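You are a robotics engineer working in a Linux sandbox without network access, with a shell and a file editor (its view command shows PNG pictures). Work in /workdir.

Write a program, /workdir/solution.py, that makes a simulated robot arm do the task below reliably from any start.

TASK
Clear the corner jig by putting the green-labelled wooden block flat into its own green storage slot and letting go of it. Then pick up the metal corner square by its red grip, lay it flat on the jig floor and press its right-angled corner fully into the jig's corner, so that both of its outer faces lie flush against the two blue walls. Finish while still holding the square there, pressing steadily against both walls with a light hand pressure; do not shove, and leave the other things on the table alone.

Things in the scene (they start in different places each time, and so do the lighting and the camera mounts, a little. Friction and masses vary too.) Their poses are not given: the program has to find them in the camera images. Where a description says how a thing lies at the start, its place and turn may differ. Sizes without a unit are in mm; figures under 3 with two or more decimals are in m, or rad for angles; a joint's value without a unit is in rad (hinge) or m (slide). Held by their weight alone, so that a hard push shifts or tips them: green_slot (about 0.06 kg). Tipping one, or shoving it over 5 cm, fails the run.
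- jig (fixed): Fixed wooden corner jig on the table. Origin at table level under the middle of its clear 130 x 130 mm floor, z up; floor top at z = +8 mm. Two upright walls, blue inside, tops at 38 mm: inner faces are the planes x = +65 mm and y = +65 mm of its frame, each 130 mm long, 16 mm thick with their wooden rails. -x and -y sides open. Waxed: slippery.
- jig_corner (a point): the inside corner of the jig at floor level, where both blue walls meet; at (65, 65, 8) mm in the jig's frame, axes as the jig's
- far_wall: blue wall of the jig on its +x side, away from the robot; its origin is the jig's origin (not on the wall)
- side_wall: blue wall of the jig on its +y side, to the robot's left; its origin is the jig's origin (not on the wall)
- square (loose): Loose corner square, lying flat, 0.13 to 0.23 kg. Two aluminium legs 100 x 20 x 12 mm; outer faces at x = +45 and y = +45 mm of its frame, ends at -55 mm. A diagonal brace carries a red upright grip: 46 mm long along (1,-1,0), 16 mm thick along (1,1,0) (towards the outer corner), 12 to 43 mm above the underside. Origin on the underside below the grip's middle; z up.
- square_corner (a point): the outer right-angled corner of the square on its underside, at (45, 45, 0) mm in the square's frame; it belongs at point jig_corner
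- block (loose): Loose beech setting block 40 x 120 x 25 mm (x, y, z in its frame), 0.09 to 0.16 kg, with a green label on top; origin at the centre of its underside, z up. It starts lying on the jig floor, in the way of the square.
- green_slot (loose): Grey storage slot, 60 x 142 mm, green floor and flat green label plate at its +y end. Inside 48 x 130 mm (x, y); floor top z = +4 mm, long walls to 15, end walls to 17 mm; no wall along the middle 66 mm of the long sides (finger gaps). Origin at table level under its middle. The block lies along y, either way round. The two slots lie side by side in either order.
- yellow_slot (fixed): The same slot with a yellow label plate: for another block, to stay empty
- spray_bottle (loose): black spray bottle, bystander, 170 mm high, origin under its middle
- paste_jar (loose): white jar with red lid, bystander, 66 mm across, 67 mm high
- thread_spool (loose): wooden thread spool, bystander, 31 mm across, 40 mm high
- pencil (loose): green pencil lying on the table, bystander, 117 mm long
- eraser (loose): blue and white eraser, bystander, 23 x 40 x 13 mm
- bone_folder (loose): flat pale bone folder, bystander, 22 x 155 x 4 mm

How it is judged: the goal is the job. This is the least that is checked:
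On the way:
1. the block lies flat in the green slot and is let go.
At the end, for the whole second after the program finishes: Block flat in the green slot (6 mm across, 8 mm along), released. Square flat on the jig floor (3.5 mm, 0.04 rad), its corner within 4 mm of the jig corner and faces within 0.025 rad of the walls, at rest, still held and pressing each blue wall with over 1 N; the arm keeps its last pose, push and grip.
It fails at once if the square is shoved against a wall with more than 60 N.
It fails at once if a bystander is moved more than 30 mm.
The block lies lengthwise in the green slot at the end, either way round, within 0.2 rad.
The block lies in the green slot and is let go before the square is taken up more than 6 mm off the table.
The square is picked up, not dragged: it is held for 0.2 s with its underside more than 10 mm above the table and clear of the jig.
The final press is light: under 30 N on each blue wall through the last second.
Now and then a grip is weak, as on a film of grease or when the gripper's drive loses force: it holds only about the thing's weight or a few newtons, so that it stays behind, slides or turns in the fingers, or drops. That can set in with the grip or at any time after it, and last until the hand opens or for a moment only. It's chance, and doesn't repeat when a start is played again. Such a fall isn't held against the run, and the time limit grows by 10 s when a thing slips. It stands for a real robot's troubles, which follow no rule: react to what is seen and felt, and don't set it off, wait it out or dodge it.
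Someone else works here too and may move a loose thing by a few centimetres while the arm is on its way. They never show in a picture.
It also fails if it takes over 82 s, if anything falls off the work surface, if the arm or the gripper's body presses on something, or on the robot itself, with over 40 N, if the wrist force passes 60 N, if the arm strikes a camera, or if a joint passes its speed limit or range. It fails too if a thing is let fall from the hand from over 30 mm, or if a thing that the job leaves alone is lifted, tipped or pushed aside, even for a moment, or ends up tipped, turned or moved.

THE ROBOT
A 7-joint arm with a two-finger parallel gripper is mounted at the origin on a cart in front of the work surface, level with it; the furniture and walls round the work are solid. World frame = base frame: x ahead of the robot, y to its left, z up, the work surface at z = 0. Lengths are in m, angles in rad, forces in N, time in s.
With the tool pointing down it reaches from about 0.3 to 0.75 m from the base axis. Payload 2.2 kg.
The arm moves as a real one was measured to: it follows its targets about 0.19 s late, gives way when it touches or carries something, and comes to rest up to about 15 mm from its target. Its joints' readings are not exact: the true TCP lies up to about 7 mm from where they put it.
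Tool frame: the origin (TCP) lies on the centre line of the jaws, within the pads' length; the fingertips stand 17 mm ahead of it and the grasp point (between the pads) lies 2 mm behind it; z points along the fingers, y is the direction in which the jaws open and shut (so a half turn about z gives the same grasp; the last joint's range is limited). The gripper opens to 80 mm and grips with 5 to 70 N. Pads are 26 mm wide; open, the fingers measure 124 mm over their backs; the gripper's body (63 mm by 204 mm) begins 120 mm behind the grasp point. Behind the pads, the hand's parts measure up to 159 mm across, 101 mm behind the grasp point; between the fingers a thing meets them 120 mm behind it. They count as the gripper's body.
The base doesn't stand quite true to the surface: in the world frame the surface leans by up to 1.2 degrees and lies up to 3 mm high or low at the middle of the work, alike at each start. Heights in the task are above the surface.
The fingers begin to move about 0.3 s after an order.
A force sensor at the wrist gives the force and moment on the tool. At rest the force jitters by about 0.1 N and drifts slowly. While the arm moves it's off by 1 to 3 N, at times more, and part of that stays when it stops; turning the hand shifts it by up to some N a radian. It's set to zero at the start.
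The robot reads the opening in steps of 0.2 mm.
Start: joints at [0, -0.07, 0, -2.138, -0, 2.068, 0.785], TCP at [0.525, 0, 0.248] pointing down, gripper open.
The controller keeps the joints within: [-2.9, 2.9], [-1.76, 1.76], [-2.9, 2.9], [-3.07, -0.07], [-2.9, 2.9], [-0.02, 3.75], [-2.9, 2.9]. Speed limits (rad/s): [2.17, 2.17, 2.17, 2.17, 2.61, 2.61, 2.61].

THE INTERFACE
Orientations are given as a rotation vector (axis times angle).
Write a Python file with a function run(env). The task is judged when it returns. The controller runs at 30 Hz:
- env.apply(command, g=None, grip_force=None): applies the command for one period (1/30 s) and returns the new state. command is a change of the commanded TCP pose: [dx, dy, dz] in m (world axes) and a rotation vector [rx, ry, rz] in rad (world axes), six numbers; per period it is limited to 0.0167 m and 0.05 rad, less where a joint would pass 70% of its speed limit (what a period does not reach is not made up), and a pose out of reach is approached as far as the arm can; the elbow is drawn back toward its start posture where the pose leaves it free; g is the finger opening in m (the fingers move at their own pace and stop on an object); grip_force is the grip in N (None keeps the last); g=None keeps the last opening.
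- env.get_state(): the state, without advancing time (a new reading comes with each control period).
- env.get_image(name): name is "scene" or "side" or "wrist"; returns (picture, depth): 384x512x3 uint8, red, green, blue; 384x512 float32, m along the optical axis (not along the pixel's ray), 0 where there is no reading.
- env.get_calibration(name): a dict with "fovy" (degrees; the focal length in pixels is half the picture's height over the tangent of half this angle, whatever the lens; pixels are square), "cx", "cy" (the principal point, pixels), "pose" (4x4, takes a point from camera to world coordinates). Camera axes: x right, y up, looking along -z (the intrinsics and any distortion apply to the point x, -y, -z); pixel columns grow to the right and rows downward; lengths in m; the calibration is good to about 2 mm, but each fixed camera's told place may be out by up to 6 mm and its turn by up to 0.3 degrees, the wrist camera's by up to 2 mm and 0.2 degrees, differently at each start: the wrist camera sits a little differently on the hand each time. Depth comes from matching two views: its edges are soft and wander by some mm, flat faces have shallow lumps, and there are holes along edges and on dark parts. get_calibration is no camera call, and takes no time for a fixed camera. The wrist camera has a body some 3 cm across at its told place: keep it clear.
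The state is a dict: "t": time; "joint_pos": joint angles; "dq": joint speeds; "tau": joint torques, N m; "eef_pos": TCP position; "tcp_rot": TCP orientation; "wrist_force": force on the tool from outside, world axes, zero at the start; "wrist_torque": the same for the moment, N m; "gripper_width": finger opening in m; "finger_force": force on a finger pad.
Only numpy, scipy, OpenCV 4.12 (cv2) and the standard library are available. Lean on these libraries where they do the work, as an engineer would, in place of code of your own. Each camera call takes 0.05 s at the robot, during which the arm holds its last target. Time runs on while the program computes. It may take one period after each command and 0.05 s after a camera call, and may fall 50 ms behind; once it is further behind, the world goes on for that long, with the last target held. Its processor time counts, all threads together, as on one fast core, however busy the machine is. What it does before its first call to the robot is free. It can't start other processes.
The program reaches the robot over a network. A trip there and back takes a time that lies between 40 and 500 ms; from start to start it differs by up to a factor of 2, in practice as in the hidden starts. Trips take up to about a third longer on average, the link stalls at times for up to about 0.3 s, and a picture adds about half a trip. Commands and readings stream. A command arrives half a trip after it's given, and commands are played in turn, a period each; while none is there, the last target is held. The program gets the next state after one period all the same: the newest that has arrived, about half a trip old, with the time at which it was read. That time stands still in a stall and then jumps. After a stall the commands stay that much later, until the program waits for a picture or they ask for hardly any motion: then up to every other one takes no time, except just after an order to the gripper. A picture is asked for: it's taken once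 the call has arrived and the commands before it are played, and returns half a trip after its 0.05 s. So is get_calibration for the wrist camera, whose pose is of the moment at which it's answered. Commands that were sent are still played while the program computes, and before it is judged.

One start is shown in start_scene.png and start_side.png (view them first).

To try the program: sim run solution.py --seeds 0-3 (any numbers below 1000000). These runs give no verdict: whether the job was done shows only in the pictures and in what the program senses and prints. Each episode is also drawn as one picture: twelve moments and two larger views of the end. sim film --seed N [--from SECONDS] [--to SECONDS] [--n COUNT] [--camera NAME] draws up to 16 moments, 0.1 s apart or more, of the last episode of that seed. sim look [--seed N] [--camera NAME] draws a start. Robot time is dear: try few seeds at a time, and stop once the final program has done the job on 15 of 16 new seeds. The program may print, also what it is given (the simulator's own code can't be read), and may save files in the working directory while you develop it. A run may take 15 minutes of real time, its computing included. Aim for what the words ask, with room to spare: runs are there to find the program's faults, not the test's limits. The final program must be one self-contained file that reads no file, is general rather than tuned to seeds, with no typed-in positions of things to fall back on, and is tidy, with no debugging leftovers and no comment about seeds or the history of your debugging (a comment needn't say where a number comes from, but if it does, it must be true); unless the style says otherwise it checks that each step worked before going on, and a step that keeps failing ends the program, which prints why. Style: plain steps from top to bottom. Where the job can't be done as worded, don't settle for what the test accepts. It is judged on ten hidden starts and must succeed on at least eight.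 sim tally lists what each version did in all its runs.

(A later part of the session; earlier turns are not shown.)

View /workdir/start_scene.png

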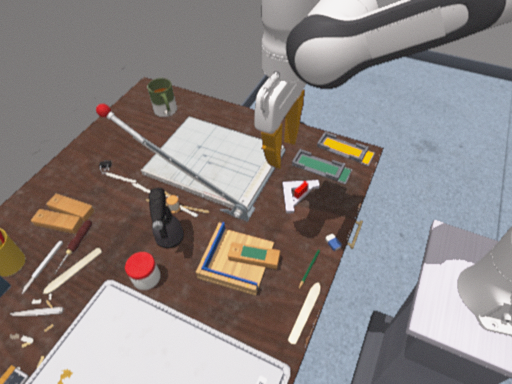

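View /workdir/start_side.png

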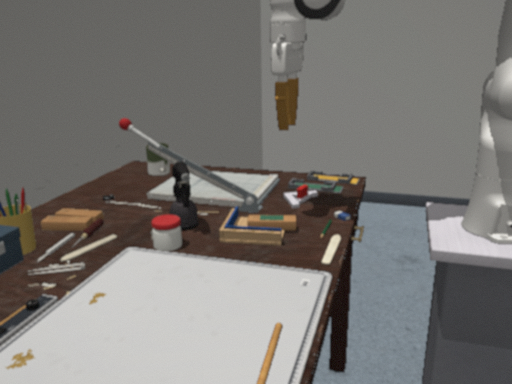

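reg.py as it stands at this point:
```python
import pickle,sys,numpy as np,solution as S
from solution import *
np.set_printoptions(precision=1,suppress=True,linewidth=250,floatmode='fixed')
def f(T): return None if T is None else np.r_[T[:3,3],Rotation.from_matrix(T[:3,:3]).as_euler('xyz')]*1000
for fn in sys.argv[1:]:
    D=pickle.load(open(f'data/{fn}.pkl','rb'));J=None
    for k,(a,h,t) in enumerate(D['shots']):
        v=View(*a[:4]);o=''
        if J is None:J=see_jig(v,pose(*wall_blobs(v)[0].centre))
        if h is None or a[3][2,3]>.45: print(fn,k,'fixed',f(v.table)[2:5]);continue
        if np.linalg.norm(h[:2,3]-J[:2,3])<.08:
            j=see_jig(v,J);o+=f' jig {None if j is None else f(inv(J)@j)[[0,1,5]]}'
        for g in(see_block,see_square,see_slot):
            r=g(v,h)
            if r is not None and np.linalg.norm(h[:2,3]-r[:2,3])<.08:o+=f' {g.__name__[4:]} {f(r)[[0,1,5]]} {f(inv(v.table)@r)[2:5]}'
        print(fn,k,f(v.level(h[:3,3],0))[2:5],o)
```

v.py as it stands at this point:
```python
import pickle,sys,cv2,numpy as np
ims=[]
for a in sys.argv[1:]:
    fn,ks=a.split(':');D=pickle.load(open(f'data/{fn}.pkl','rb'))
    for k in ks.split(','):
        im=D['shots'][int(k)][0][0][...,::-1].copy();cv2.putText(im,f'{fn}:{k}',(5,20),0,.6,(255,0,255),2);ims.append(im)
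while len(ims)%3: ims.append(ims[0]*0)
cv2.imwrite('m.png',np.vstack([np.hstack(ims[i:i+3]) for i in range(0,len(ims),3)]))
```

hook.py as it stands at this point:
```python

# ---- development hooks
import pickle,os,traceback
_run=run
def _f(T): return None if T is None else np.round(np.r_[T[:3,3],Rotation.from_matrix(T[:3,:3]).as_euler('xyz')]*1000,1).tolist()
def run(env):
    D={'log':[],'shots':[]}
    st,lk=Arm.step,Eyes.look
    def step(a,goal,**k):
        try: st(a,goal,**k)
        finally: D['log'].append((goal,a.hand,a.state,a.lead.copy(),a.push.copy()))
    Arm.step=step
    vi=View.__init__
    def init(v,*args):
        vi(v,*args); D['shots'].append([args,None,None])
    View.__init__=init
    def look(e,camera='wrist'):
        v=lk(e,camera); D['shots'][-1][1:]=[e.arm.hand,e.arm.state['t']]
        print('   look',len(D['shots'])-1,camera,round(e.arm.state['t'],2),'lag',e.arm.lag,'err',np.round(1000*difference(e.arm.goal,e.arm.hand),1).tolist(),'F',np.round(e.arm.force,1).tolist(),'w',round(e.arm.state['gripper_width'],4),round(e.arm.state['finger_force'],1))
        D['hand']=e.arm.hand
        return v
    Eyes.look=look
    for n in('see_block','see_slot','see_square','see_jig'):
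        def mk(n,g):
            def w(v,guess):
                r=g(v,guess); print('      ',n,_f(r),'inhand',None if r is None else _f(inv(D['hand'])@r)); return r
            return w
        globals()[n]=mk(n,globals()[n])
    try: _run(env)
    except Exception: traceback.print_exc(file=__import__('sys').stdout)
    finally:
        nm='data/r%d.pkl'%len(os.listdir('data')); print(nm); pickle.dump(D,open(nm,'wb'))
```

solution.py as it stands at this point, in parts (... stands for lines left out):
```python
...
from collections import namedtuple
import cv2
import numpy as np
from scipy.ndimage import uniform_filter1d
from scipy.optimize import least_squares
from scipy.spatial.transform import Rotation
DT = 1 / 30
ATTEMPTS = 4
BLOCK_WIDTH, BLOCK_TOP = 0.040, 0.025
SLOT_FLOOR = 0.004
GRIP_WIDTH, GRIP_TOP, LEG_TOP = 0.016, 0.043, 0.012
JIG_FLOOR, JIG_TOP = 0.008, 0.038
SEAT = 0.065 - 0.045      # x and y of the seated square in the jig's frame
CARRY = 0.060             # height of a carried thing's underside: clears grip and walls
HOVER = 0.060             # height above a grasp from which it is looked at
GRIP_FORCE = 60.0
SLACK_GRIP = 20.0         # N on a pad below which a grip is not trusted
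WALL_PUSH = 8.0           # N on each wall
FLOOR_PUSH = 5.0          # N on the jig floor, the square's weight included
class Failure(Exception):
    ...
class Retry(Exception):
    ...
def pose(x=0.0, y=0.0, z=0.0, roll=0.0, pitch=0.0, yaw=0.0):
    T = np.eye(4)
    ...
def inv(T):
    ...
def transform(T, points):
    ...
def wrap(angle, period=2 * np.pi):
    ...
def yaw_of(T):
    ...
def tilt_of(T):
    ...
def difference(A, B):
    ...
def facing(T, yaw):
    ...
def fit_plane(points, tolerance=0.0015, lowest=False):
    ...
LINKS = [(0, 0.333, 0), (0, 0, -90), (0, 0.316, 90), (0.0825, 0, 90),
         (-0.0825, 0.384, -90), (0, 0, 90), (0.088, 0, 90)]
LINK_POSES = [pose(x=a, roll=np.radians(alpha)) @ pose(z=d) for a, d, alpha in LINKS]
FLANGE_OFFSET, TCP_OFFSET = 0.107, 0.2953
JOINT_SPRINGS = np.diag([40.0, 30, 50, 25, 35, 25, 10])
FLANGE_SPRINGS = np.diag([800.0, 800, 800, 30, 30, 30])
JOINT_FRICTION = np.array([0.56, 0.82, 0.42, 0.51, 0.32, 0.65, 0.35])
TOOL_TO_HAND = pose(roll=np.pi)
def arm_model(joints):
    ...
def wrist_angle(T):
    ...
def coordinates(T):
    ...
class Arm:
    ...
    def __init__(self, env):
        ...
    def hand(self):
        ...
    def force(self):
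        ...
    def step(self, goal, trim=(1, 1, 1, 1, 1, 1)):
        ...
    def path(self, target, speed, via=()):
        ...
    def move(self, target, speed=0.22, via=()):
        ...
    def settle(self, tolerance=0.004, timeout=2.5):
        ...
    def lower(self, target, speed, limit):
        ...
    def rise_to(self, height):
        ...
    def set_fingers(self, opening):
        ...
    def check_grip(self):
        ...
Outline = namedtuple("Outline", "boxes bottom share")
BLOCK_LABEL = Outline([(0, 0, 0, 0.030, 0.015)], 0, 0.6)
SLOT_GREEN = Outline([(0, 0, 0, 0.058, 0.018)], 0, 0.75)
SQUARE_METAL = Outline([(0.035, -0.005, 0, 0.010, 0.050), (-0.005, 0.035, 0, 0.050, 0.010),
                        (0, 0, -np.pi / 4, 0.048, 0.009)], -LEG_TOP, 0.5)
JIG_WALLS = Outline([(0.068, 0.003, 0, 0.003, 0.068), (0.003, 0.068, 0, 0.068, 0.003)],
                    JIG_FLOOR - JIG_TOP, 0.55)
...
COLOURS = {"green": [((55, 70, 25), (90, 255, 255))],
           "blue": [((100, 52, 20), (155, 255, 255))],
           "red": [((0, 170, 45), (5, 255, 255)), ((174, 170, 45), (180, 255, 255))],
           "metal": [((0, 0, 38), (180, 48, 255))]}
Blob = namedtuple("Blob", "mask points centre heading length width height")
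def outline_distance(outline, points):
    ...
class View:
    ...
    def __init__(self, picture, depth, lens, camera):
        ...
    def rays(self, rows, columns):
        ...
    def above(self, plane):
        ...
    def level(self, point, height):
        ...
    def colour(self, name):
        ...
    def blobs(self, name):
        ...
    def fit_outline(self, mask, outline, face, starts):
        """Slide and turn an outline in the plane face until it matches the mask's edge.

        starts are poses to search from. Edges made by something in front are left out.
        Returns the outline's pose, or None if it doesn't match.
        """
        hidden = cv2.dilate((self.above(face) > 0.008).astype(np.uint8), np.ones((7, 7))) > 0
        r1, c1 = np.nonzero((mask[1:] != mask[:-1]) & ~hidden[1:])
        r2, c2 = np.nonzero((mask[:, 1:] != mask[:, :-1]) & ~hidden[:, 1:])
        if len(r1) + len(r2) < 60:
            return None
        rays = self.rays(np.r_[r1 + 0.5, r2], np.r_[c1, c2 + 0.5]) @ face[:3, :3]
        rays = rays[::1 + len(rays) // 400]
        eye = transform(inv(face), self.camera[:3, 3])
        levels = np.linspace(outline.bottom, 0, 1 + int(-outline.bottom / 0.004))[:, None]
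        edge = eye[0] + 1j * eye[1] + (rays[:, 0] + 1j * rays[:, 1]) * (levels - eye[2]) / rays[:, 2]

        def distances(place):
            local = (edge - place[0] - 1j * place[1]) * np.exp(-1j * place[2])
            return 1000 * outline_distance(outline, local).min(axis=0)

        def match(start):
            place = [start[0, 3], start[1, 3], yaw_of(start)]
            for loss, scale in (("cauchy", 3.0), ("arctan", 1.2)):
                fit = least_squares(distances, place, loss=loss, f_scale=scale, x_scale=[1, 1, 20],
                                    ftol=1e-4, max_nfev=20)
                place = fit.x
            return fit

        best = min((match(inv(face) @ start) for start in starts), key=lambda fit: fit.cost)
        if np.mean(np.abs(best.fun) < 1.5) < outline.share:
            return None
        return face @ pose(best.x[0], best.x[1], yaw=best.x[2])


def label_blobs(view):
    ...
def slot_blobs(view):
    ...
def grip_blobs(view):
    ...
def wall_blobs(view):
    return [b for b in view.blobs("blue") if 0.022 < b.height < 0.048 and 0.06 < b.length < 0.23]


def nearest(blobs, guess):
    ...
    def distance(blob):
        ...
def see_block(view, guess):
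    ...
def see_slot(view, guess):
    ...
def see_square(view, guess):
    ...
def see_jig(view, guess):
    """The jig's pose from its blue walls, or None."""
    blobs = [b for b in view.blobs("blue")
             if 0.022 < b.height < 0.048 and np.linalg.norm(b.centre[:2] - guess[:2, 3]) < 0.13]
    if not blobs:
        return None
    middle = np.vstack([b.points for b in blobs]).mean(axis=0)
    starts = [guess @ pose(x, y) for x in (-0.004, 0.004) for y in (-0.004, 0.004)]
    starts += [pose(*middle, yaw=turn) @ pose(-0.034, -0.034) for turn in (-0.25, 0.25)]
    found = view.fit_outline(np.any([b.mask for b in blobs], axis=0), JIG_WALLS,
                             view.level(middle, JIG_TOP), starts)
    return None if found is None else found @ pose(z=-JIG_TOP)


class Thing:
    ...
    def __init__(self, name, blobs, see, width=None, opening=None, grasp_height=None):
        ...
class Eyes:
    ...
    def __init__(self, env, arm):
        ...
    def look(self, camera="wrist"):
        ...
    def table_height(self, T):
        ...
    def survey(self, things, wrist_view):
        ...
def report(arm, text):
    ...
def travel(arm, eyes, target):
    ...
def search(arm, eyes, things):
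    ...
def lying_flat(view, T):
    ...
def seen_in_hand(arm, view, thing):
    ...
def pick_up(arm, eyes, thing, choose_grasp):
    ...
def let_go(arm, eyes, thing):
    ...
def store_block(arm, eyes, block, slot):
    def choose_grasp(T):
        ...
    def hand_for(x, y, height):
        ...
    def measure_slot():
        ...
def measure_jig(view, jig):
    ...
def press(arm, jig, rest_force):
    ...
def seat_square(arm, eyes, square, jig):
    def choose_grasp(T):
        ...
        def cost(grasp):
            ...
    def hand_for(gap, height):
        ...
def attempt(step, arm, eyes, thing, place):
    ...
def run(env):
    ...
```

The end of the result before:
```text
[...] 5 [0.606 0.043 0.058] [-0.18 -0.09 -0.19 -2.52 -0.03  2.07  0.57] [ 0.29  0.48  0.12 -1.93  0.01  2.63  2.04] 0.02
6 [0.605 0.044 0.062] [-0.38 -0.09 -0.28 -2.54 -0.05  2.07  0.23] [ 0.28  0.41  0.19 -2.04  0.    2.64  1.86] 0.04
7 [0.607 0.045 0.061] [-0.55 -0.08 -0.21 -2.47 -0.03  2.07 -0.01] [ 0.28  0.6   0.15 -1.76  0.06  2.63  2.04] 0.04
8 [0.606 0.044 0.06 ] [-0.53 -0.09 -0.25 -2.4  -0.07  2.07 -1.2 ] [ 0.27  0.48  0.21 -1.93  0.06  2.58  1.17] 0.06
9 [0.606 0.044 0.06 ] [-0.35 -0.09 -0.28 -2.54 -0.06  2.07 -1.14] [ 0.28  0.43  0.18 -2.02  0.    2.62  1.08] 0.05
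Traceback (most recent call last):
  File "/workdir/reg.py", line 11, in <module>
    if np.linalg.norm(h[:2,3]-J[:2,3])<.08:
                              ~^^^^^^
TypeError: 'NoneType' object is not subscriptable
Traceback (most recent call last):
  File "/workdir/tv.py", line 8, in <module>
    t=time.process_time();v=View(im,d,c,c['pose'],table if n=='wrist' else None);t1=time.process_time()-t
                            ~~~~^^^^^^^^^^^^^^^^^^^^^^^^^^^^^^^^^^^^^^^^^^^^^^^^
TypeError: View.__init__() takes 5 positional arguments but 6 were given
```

```bash
cd /workdir; cat > sh.py <<'E'
import pickle,sys,numpy as np,time
src=open('solution.py').read().replace("        if np.mean(np.abs(best.fun) < 1.5) <","        SH.append((round(float(np.mean(np.abs(best.fun) < 1.5)),2),np.round(best.x,3)))\n        if np.mean(np.abs(best.fun) < 1.5) <")
SH=[];exec(src)
import collections;A=collections.defaultdict(list);TT=collections.defaultdict(list)
for fn in sys.argv[1:]:
    D=pickle.load(open(f'data/{fn}.pkl','rb'));J=None
    for k,(a,h,t) in enumerate(D['shots']):
        if a[3][2,3]>.6: continue
        v=View(*a[:4])
        if k==0:
            b=wall_blobs(v)[0];J=pose(*b.centre[:2]);j=see_jig(v,J);print(fn,SH[-1],b.centre,b.length,b.width);J=J if j is None else j;continue
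        for g in(see_block,see_square,see_slot,see_jig):
            if g is see_jig and np.linalg.norm(h[:2,3]-J[:2,3])>.06: continue
            SH.clear();t0=time.process_time();r=g(v,J if g is see_jig else h)
            if SH and (r is None or np.linalg.norm(h[:2,3]-r[:2,3])<.08):A[g.__name__].append((SH[-1][0],fn,k));TT[g.__name__].append(time.process_time()-t0)
for k in A: print(k,len(A[k]),np.median([a[0] for a in A[k]]),round(np.mean(TT[k]),3),sorted(A[k])[:16])
E
OMP_NUM_THREADS=1 python3 sh.py r{2..9}; python3 v.py r7:0,2,22
```

View /workdir/m.png

```text
r2 (0.91, array([-0.015, -0.049,  0.176])) [0.5686872  0.21571067 0.03846311] 0.20405526459217072 0.10071799904108047
r3 (0.97, array([-0.029, -0.044, -0.195])) [0.58606958 0.19151451 0.04028227] 0.20215272903442383 0.09960387647151947
r4 (0.85, array([-0.022, -0.024, -0.091])) [0.56782711 0.20356256 0.03784409] 0.21533314883708954 0.0996682420372963
r5 (0.99, array([-0.029, -0.044, -0.17 ])) [0.6085037  0.20060423 0.03630661] 0.2035616636276245 0.0999436154961586
r6 (0.98, array([-0.02 , -0.048,  0.028])) [0.57901579 0.19619785 0.03974075] 0.20799940824508667 0.10048748552799225
r7 (0.84, array([-0.025, -0.021, -0.164])) [0.62070429 0.19068067 0.03877125] 0.20329853892326355 0.09993992000818253
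r8 (0.99, array([-0.025, -0.044, -0.053])) [0.60903394 0.19307196 0.04020717] 0.20664986968040466 0.0999264195561409
r9 (0.87, array([-0.023, -0.024, -0.112])) [0.58564526 0.1954346  0.03951345] 0.21297331154346466 0.10066964477300644
see_block 52 1.0 0.024 [(0.86, 'r2', 1), (0.91, 'r2', 2), (0.92, 'r5', 2), (0.98, 'r2', 3), (1.0, 'r2', 4), (1.0, 'r2', 5), (1.0, 'r3', 1), (1.0, 'r3', 2), (1.0, 'r3', 3), (1.0, 'r3', 4), (1.0, 'r3', 5), (1.0, 'r4', 1), (1.0, 'r4', 2), (1.0, 'r4', 3), (1.0, 'r4', 4), (1.0, 'r4', 5)]
see_jig 64 0.985 0.047 [(0.74, 'r2', 14), (0.77, 'r2', 1), (0.77, 'r2', 2), (0.78, 'r2', 3), (0.81, 'r2', 9), (0.82, 'r2', 11), (0.82, 'r2', 16), (0.82, 'r9', 10), (0.83, 'r2', 21), (0.85, 'r2', 12), (0.85, 'r2', 17), (0.85, 'r2', 19), (0.85, 'r2', 22), (0.86, 'r3', 11), (0.88, 'r2', 24), (0.88, 'r3', 16)]
see_slot 12 1.0 0.013 [(1.0, 'r2', 4), (1.0, 'r3', 4), (1.0, 'r4', 4), (1.0, 'r5', 4), (1.0, 'r6', 4), (1.0, 'r6', 5), (1.0, 'r7', 5), (1.0, 'r7', 6), (1.0, 'r7', 11), (1.0, 'r7', 16), (1.0, 'r8', 5), (1.0, 'r9', 4)]
see_square 69 0.98 0.023 [(0.71, 'r2', 21), (0.74, 'r2', 11), (0.74, 'r6', 8), (0.76, 'r2', 16), (0.79, 'r6', 9), (0.79, 'r6', 10), (0.8, 'r6', 7), (0.81, 'r2', 12), (0.81, 'r2', 14), (0.83, 'r2', 17), (0.84, 'r2', 22), (0.84, 'r6', 13), (0.86, 'r2', 9), (0.88, 'r2', 18), (0.88, 'r2', 19), (0.88, 'r6', 12)]
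```

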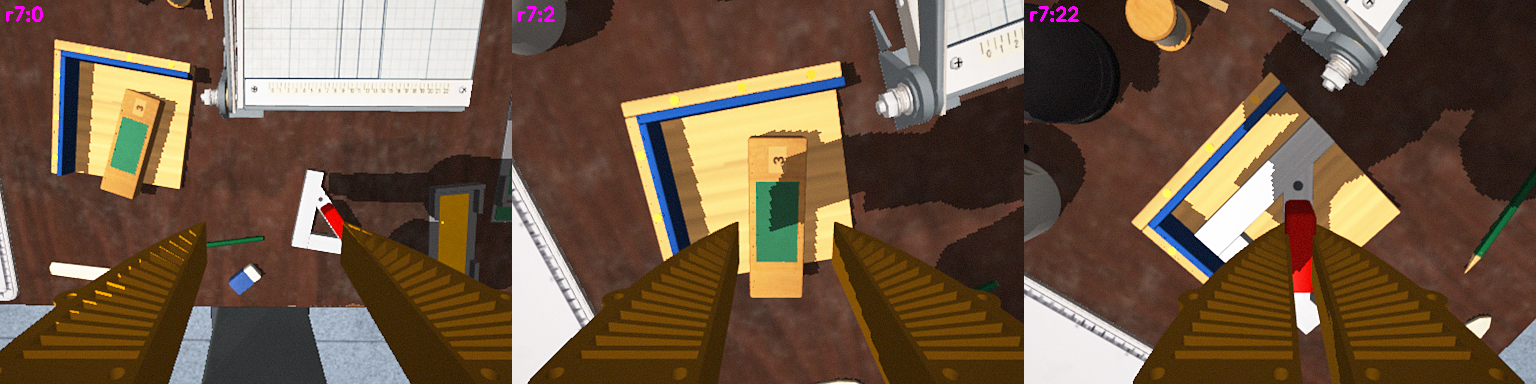

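```bash
cd /workdir; python3 - <<'E'
s=open('solution.py').read()
def between(a,b,new):
    global s
    i=s.index(a);j=s.index(b,i);s=s[:i]+new+s[j:]
between("    middle = np.vstack([b.points","    return None if found is None else found @ pose(z=-JIG_TOP)",'''    points = np.vstack([b.points[::5] for b in blobs])
    middle = points.mean(axis=0)

    # Place the walls roughly on the depth points first, then exactly on the colour edges.
    def distances(place):
        local = (points[:, 0] - place[0] + 1j * (points[:, 1] - place[1])) * np.exp(-1j * place[2])
        return 1000 * np.maximum(outline_distance(JIG_WALLS, local), 0)

    x, y, yaw = least_squares(distances, [middle[0] - 0.034, middle[1] - 0.034, yaw_of(guess)],
                              loss="soft_l1", x_scale=[1, 1, 20], ftol=1e-3).x
    starts = [pose(x, y, yaw=yaw) @ pose(dx, dy) for dx in (0, 0.004) for dy in (0, 0.004)]
    found = view.fit_outline(np.any([b.mask for b in blobs], axis=0), JIG_WALLS,
                             view.level(middle, JIG_TOP), starts)
''')
s=s.replace("0.06 < b.length < 0.23]","0.06 < b.length < 0.26]")
open('solution.py','w').write(s)
E
OMP_NUM_THREADS=1 python3 sh.py r{2..9} | cut -c1-330;  python3 reg.py r{2..9} > reg2.txt; grep -o "^r[0-9]* [0-9]*\|jig [^]]*\]\|jig None" reg2.txt | grep jig | tr '\n' ' '
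python3 - <<'E'
s=open('hook.py').read()
s=s.replace("    try: _run(env)\n","    try:\n        D['scene']=(*env.get_image('scene'),env.get_calibration('scene')); _run(env)\n")
open('hook.py','w').write(s)
E
cat > clr.py <<'E'
import pickle,sys,numpy as np
from solution import *
# clearance of the hand's body and camera from the static scene
for fn in sys.argv[1:]:
    D=pickle.load(open(f'data/{fn}.pkl','rb'));im,d,c=D['scene'];v=View(im,d,c,c['pose'])
    smooth=cv2.dilate(d,np.ones((3,3)))-cv2.erode(d,np.ones((3,3)))<.03
    P=v.points[(v.height>.05)&(v.height<.2)&smooth&(v.points[...,0]>.58)&(v.points[...,1]>-.02)];P=P+[0,0,.005]
    best=(9,)
    for g,h,s,_,_ in D['log'][::5]:
        L=transform(inv(h),P)
        for nm,c0,hs in(('body',[0,0,.122+.05],[.032,.102,.05]),('parts',[0,0,.113],[.03,.08,.01]),('cam',[.072,.012,.175],[.025,.025,.02])):
            dd=np.linalg.norm(np.maximum(abs(L-c0)-hs,0),axis=1);i=dd.argmin()
            if dd[i]<best[0]:best=(round(dd[i],3),nm,round(s['t'],1),P[i].round(3),h[:3,3].round(3))
    print(fn,best)
E
cat solution.py hook.py > dev.py; sim run dev.py --seeds 8-15 > o.txt; grep -v -E "^       |drawn" o.txt; grep None o.txt;python3 clr.py r{10..17}
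```

```text
r2 (0.91, array([-0.015, -0.049,  0.176])) [0.5686872  0.21571067 0.03846311] 0.20405526459217072 0.10071799904108047
r3 (0.97, array([-0.029, -0.044, -0.195])) [0.58606958 0.19151451 0.04028227] 0.20215272903442383 0.09960387647151947
r4 (1.0, array([-0.025, -0.048, -0.09 ])) [0.56782711 0.20356256 0.03784409] 0.21533314883708954 0.0996682420372963
r5 (0.99, array([-0.029, -0.044, -0.17 ])) [0.6085037  0.20060423 0.03630661] 0.2035616636276245 0.0999436154961586
r6 (0.98, array([-0.02 , -0.048,  0.028])) [0.57901579 0.19619785 0.03974075] 0.20799940824508667 0.10048748552799225
r7 (0.97, array([-0.029, -0.044, -0.167])) [0.62070429 0.19068067 0.03877125] 0.20329853892326355 0.09993992000818253
r8 (0.99, array([-0.025, -0.044, -0.053])) [0.60903394 0.19307196 0.04020717] 0.20664986968040466 0.0999264195561409
r9 (1.0, array([-0.026, -0.047, -0.112])) [0.58564526 0.1954346  0.03951345] 0.21297331154346466 0.10066964477300644
see_block 52 1.0 0.024 [(0.86, 'r2', 1), (0.91, 'r2', 2), (0.92, 'r5', 2), (0.98, 'r2', 3), (1.0, 'r2', 4), (1.0, 'r2', 5), (1.0, 'r3', 1), (1.0, 'r3', 2), (1.0, 'r3', 3), (1.0, 'r3', 4), (1.0, 'r3', 5), (1.0, 'r4', 1), (1.0, 'r4', 2), (1.0, 'r4', 3), (1.0, 'r4', 4), (1.0, 'r4', 5)]
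see_jig 64 0.985 0.036 [(0.74, 'r2', 14), (0.77, 'r2', 1), (0.77, 'r2', 2), (0.78, 'r2', 3), (0.81, 'r2', 9), (0.82, 'r2', 11), (0.82, 'r2', 16), (0.82, 'r9', 10), (0.83, 'r2', 21), (0.85, 'r2', 17), (0.85, 'r2', 19), (0.85, 'r2', 22), (0.86, 'r2', 12), (0.86, 'r3', 11), (0.88, 'r2', 24), (0.88, 'r3', 16)]
see_slot 12 1.0 0.013 [(1.0, 'r2', 4), (1.0, 'r3', 4), (1.0, 'r4', 4), (1.0, 'r5', 4), (1.0, 'r6', 4), (1.0, 'r6', 5), (1.0, 'r7', 5), (1.0, 'r7', 6), (1.0, 'r7', 11), (1.0, 'r7', 16), (1.0, 'r8', 5), (1.0, 'r9', 4)]
see_square 69 0.98 0.024 [(0.71, 'r2', 21), (0.74, 'r2', 11), (0.74, 'r6', 8), (0.76, 'r2', 16), (0.79, 'r6', 9), (0.79, 'r6', 10), (0.8, 'r6', 7), (0.81, 'r2', 12), (0.81, 'r2', 14), (0.83, 'r2', 17), (0.84, 'r2', 22), (0.84, 'r6', 13), (0.86, 'r2', 9), (0.88, 'r2', 18), (0.88, 'r2', 19), (0.88, 'r6', 12)]
jig [0.6 5.9 4.6] jig [0.0 7.1 5.4] jig [-0.1  6.2  4.5] jig [0.8 3.5 5.8] jig [0.5 3.5 4.4] jig [0.3 2.2 4.6] jig [0.4 3.1 4.6] jig [0.2 2.0 1.0] jig [0.3 2.7 5.9] jig [0.4 3.5 4.8] jig [0.3 2.1 4.2] jig [0.3 3.2 5.8] jig [0.0 2.0 0.6] jig [0.5 2.8 6.4] jig [0.5 3.5 4.5] jig [0.1 2.0 5.1] jig [0.3 3.3 5.2] jig [0.1 2.0 1.1] jig [0.4 2.8 4.6] jig [-0.9  5.3  5.5] jig [-1.5  6.2  5.6] jig [-1.3  5.3  4.4] jig [0.1 5.1 5.5] jig [-1.2  6.2  6.6] jig [-0.7  5.4  3.0] jig [-1.6  6.0  4.4] jig [-1.4  6.0  5.8] jig [-0.5  5.0  5.6] jig [-1.2  6.3  5.6] jig [-1.3  5.1  1.1] jig [-1.6  6.0  5.6] jig [-1.7  5.3  7.0] jig [-0.0  5.4  8.1] jig [-1.3  6.3  4.7] jig [-0.7  5.3  3.2] jig [-1.9  6.9  6.1] jig [-1.6  6.0  5.6] jig [-3.5  7.4  1.1] jig [-4.1  8.4  3.7] jig [-0.6  4.9  4.6] jig [-1.4  5.8  7.7] jig [-1.1  5.1  5.7] jig [0.1 3.7 7.3] jig [-1.2  4.8  6.4] jig [-0.1  5.6  5.3] jig [-0.7  6.7  8.0] jig [-0.6  6.1  6.7] jig [ 0.7  3.9 10.7] jig [-0.3  5.5  7.9] jig [-1.7  5.6  2.5] jig [-2.5  7.4  4.8] jig [-2.1  6.5  3.2] jig [-0.8  6.1  6.0] jig [-2.0  7.3  5.0] jig [-0.5  5.7  3.8] jig [-1.0  5.9  5.0] jig [-0.8  5.9  4.1] jig [0.2 5.5 1.3] jig [-0.3  6.4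  4.1] jig [-0.3  6.4  5.9] jig [-0.9  7.4  7.4] jig [-0.7  6.5  5.6] jig [-0.6  5.2  3.0] jig [-1.1  5.6  4.7] seed 8: ran (39.93 s, 0.42 s of it while the program computed)
  peaks (forces smoothed over 0.04 s; joint_speed as a share of its limit): {'wrist_N': 10.35, 'joint_speed': 0.33}; upsets: ['green_slot was moved 16 mm at 10.4 s']
  printed:
      8.9 s  holding the block
     19.3 s  the block lies in the green slot
     27.5 s  holding the square
     38.4 s  corner off by 1.0 mm, 0.1 mm in height; slant 0.001 rad, skew -0.006 rad; 6.9 N and 6.4 N on the walls
     38.4 s  done: the square is held pressed into the corner
    data/r12.pkl
seed 9: ran (43.49 s, 0.45 s of it while the program computed)
  peaks (forces smoothed over 0.04 s; joint_speed as a share of its limit): {'wrist_N': 10.55, 'joint_speed': 0.39}; upsets: ['green_slot was moved 22 mm at 11.1 s']
  printed:
      9.1 s  holding the block
     22.4 s  the block lies in the green slot
     31.0 s  holding the square
     42.0 s  corner off by 1.0 mm, 0.1 mm in height; slant 0.003 rad, skew -0.003 rad; 7.4 N and 6.5 N on the walls
     42.0 s  done: the square is held pressed into the corner
    data/r13.pkl
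seed 10: ran (37.11 s, 0.52 s of it while the program computed)
  peaks (forces smoothed over 0.04 s; joint_speed as a share of its limit): {'wrist_N': 10.39, 'joint_speed': 0.57}
  printed:
      8.3 s  holding the block
     17.9 s  the block lies in the green slot
     25.8 s  holding the square
     35.6 s  corner off by 1.2 mm, 0.1 mm in height; slant 0.002 rad, skew -0.003 rad; 7.7 N and 6.4 N on the walls
     35.6 s  done: the square is held pressed into the corner
    data/r10.pkl
seed 11: ran (36.09 s, 0.4 s of it while the program computed)
  peaks (forces smoothed over 0.04 s; joint_speed as a share of its limit): {'wrist_N': 10.31, 'joint_speed': 0.65}
  printed:
      8.6 s  holding the block
     17.6 s  the block lies in the green slot
     24.4 s  holding the square
     34.6 s  corner off by 1.2 mm, 0.1 mm in height; slant 0.001 rad, skew 0.001 rad; 7.4 N and 6.4 N on the walls
     34.6 s  done: the square is held pressed into the corner
    data/r11.pkl
seed 12: ran (38.93 s, 0.39 s of it while the program computed)
  peaks (forces smoothed over 0.04 s; joint_speed as a share of its limit): {'wrist_N': 10.68, 'joint_speed': 0.36}
  printed:
      8.1 s  holding the block
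     19.6 s  the block lies in the green slot
     27.9 s  holding the square
     37.5 s  corner off by 0.6 mm, 0.0 mm in height; slant 0.000 rad, skew -0.001 rad; 7.1 N and 6.4 N on the walls
     37.5 s  done: the square is held pressed into the corner
    data/r15.pkl
seed 13: ran (42.12 s, 0.34 s of it while the program computed)
  peaks (forces smoothed over 0.04 s; joint_speed as a share of its limit): {'wrist_N': 10.77, 'joint_speed': 0.57}; upsets: ['green_slot was moved 32 mm at 10.7 s']
  printed:
      8.9 s  holding the block
     20.4 s  the block lies in the green slot
     29.8 s  holding the square
     40.6 s  corner off by 0.7 mm, 0.0 mm in height; slant 0.002 rad, skew -0.000 rad; 7.4 N and 6.5 N on the walls
     40.6 s  done: the square is held pressed into the corner
    data/r16.pkl
seed 14: ran (16.77 s, 0.22 s of it while the program computed)
  peaks (forces smoothed over 0.04 s; joint_speed as a share of its limit): {'wrist_N': 2.67, 'joint_speed': 0.34}
  printed:
      3.6 s  searching for the block
      6.9 s  searching for the block
     10.3 s  searching for the block
     13.7 s  searching for the block
     15.4 s  stopped: cannot get a good look at the block
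    data/r14.pkl
seed 15: ran (36.2 s, 0.32 s of it while the program computed)
  peaks (forces smoothed over 0.04 s; joint_speed as a share of its limit): {'wrist_N': 11.05, 'joint_speed': 0.35}
  printed:
      8.3 s  holding the block
     16.8 s  the block lies in the green slot
     23.8 s  holding the square
     34.7 s  corner off by 0.6 mm, 0.0 mm in height; slant 0.002 rad, skew 0.002 rad; 7.3 N and 6.5 N on the walls
     34.7 s  done: the square is held pressed into the corner
    data/r17.pkl
8 run
           see_block None inhand None
           see_slot None inhand None
           see_block None inhand None
           see_block None inhand None
           see_block None inhand None
           see_block None inhand None
           see_block None inhand None
           see_block None inhand None
           see_block None inhand None
r10 (np.float64(0.017), 'body', 35.4, array([0.74 , 0.215, 0.162]), array([0.626, 0.173, 0.049]))
r11 (np.float64(0.05), 'body', 33.3, array([0.75 , 0.232, 0.164]), array([0.6  , 0.217, 0.05 ]))
r12 (np.float64(0.107), 'parts', 7.8, array([0.614, 0.055, 0.07 ]), array([0.526, 0.191, 0.039]))
r13 (np.float64(0.075), 'cam', 7.9, array([0.751, 0.167, 0.163]), array([0.588, 0.169, 0.039]))
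r14 (np.float64(0.08), 'cam', 3.7, array([0.722, 0.217, 0.176]), array([0.594, 0.151, 0.088]))
r15 (np.float64(0.047), 'body', 36.6, array([0.718, 0.216, 0.164]), array([0.571, 0.183, 0.051]))
r16 (np.float64(0.058), 'body', 39.6, array([0.742, 0.237, 0.168]), array([0.59 , 0.223, 0.05 ]))
r17 (np.float64(0.012), 'body', 33.4, array([0.696, 0.22 , 0.165]), array([0.585, 0.182, 0.05 ]))
```

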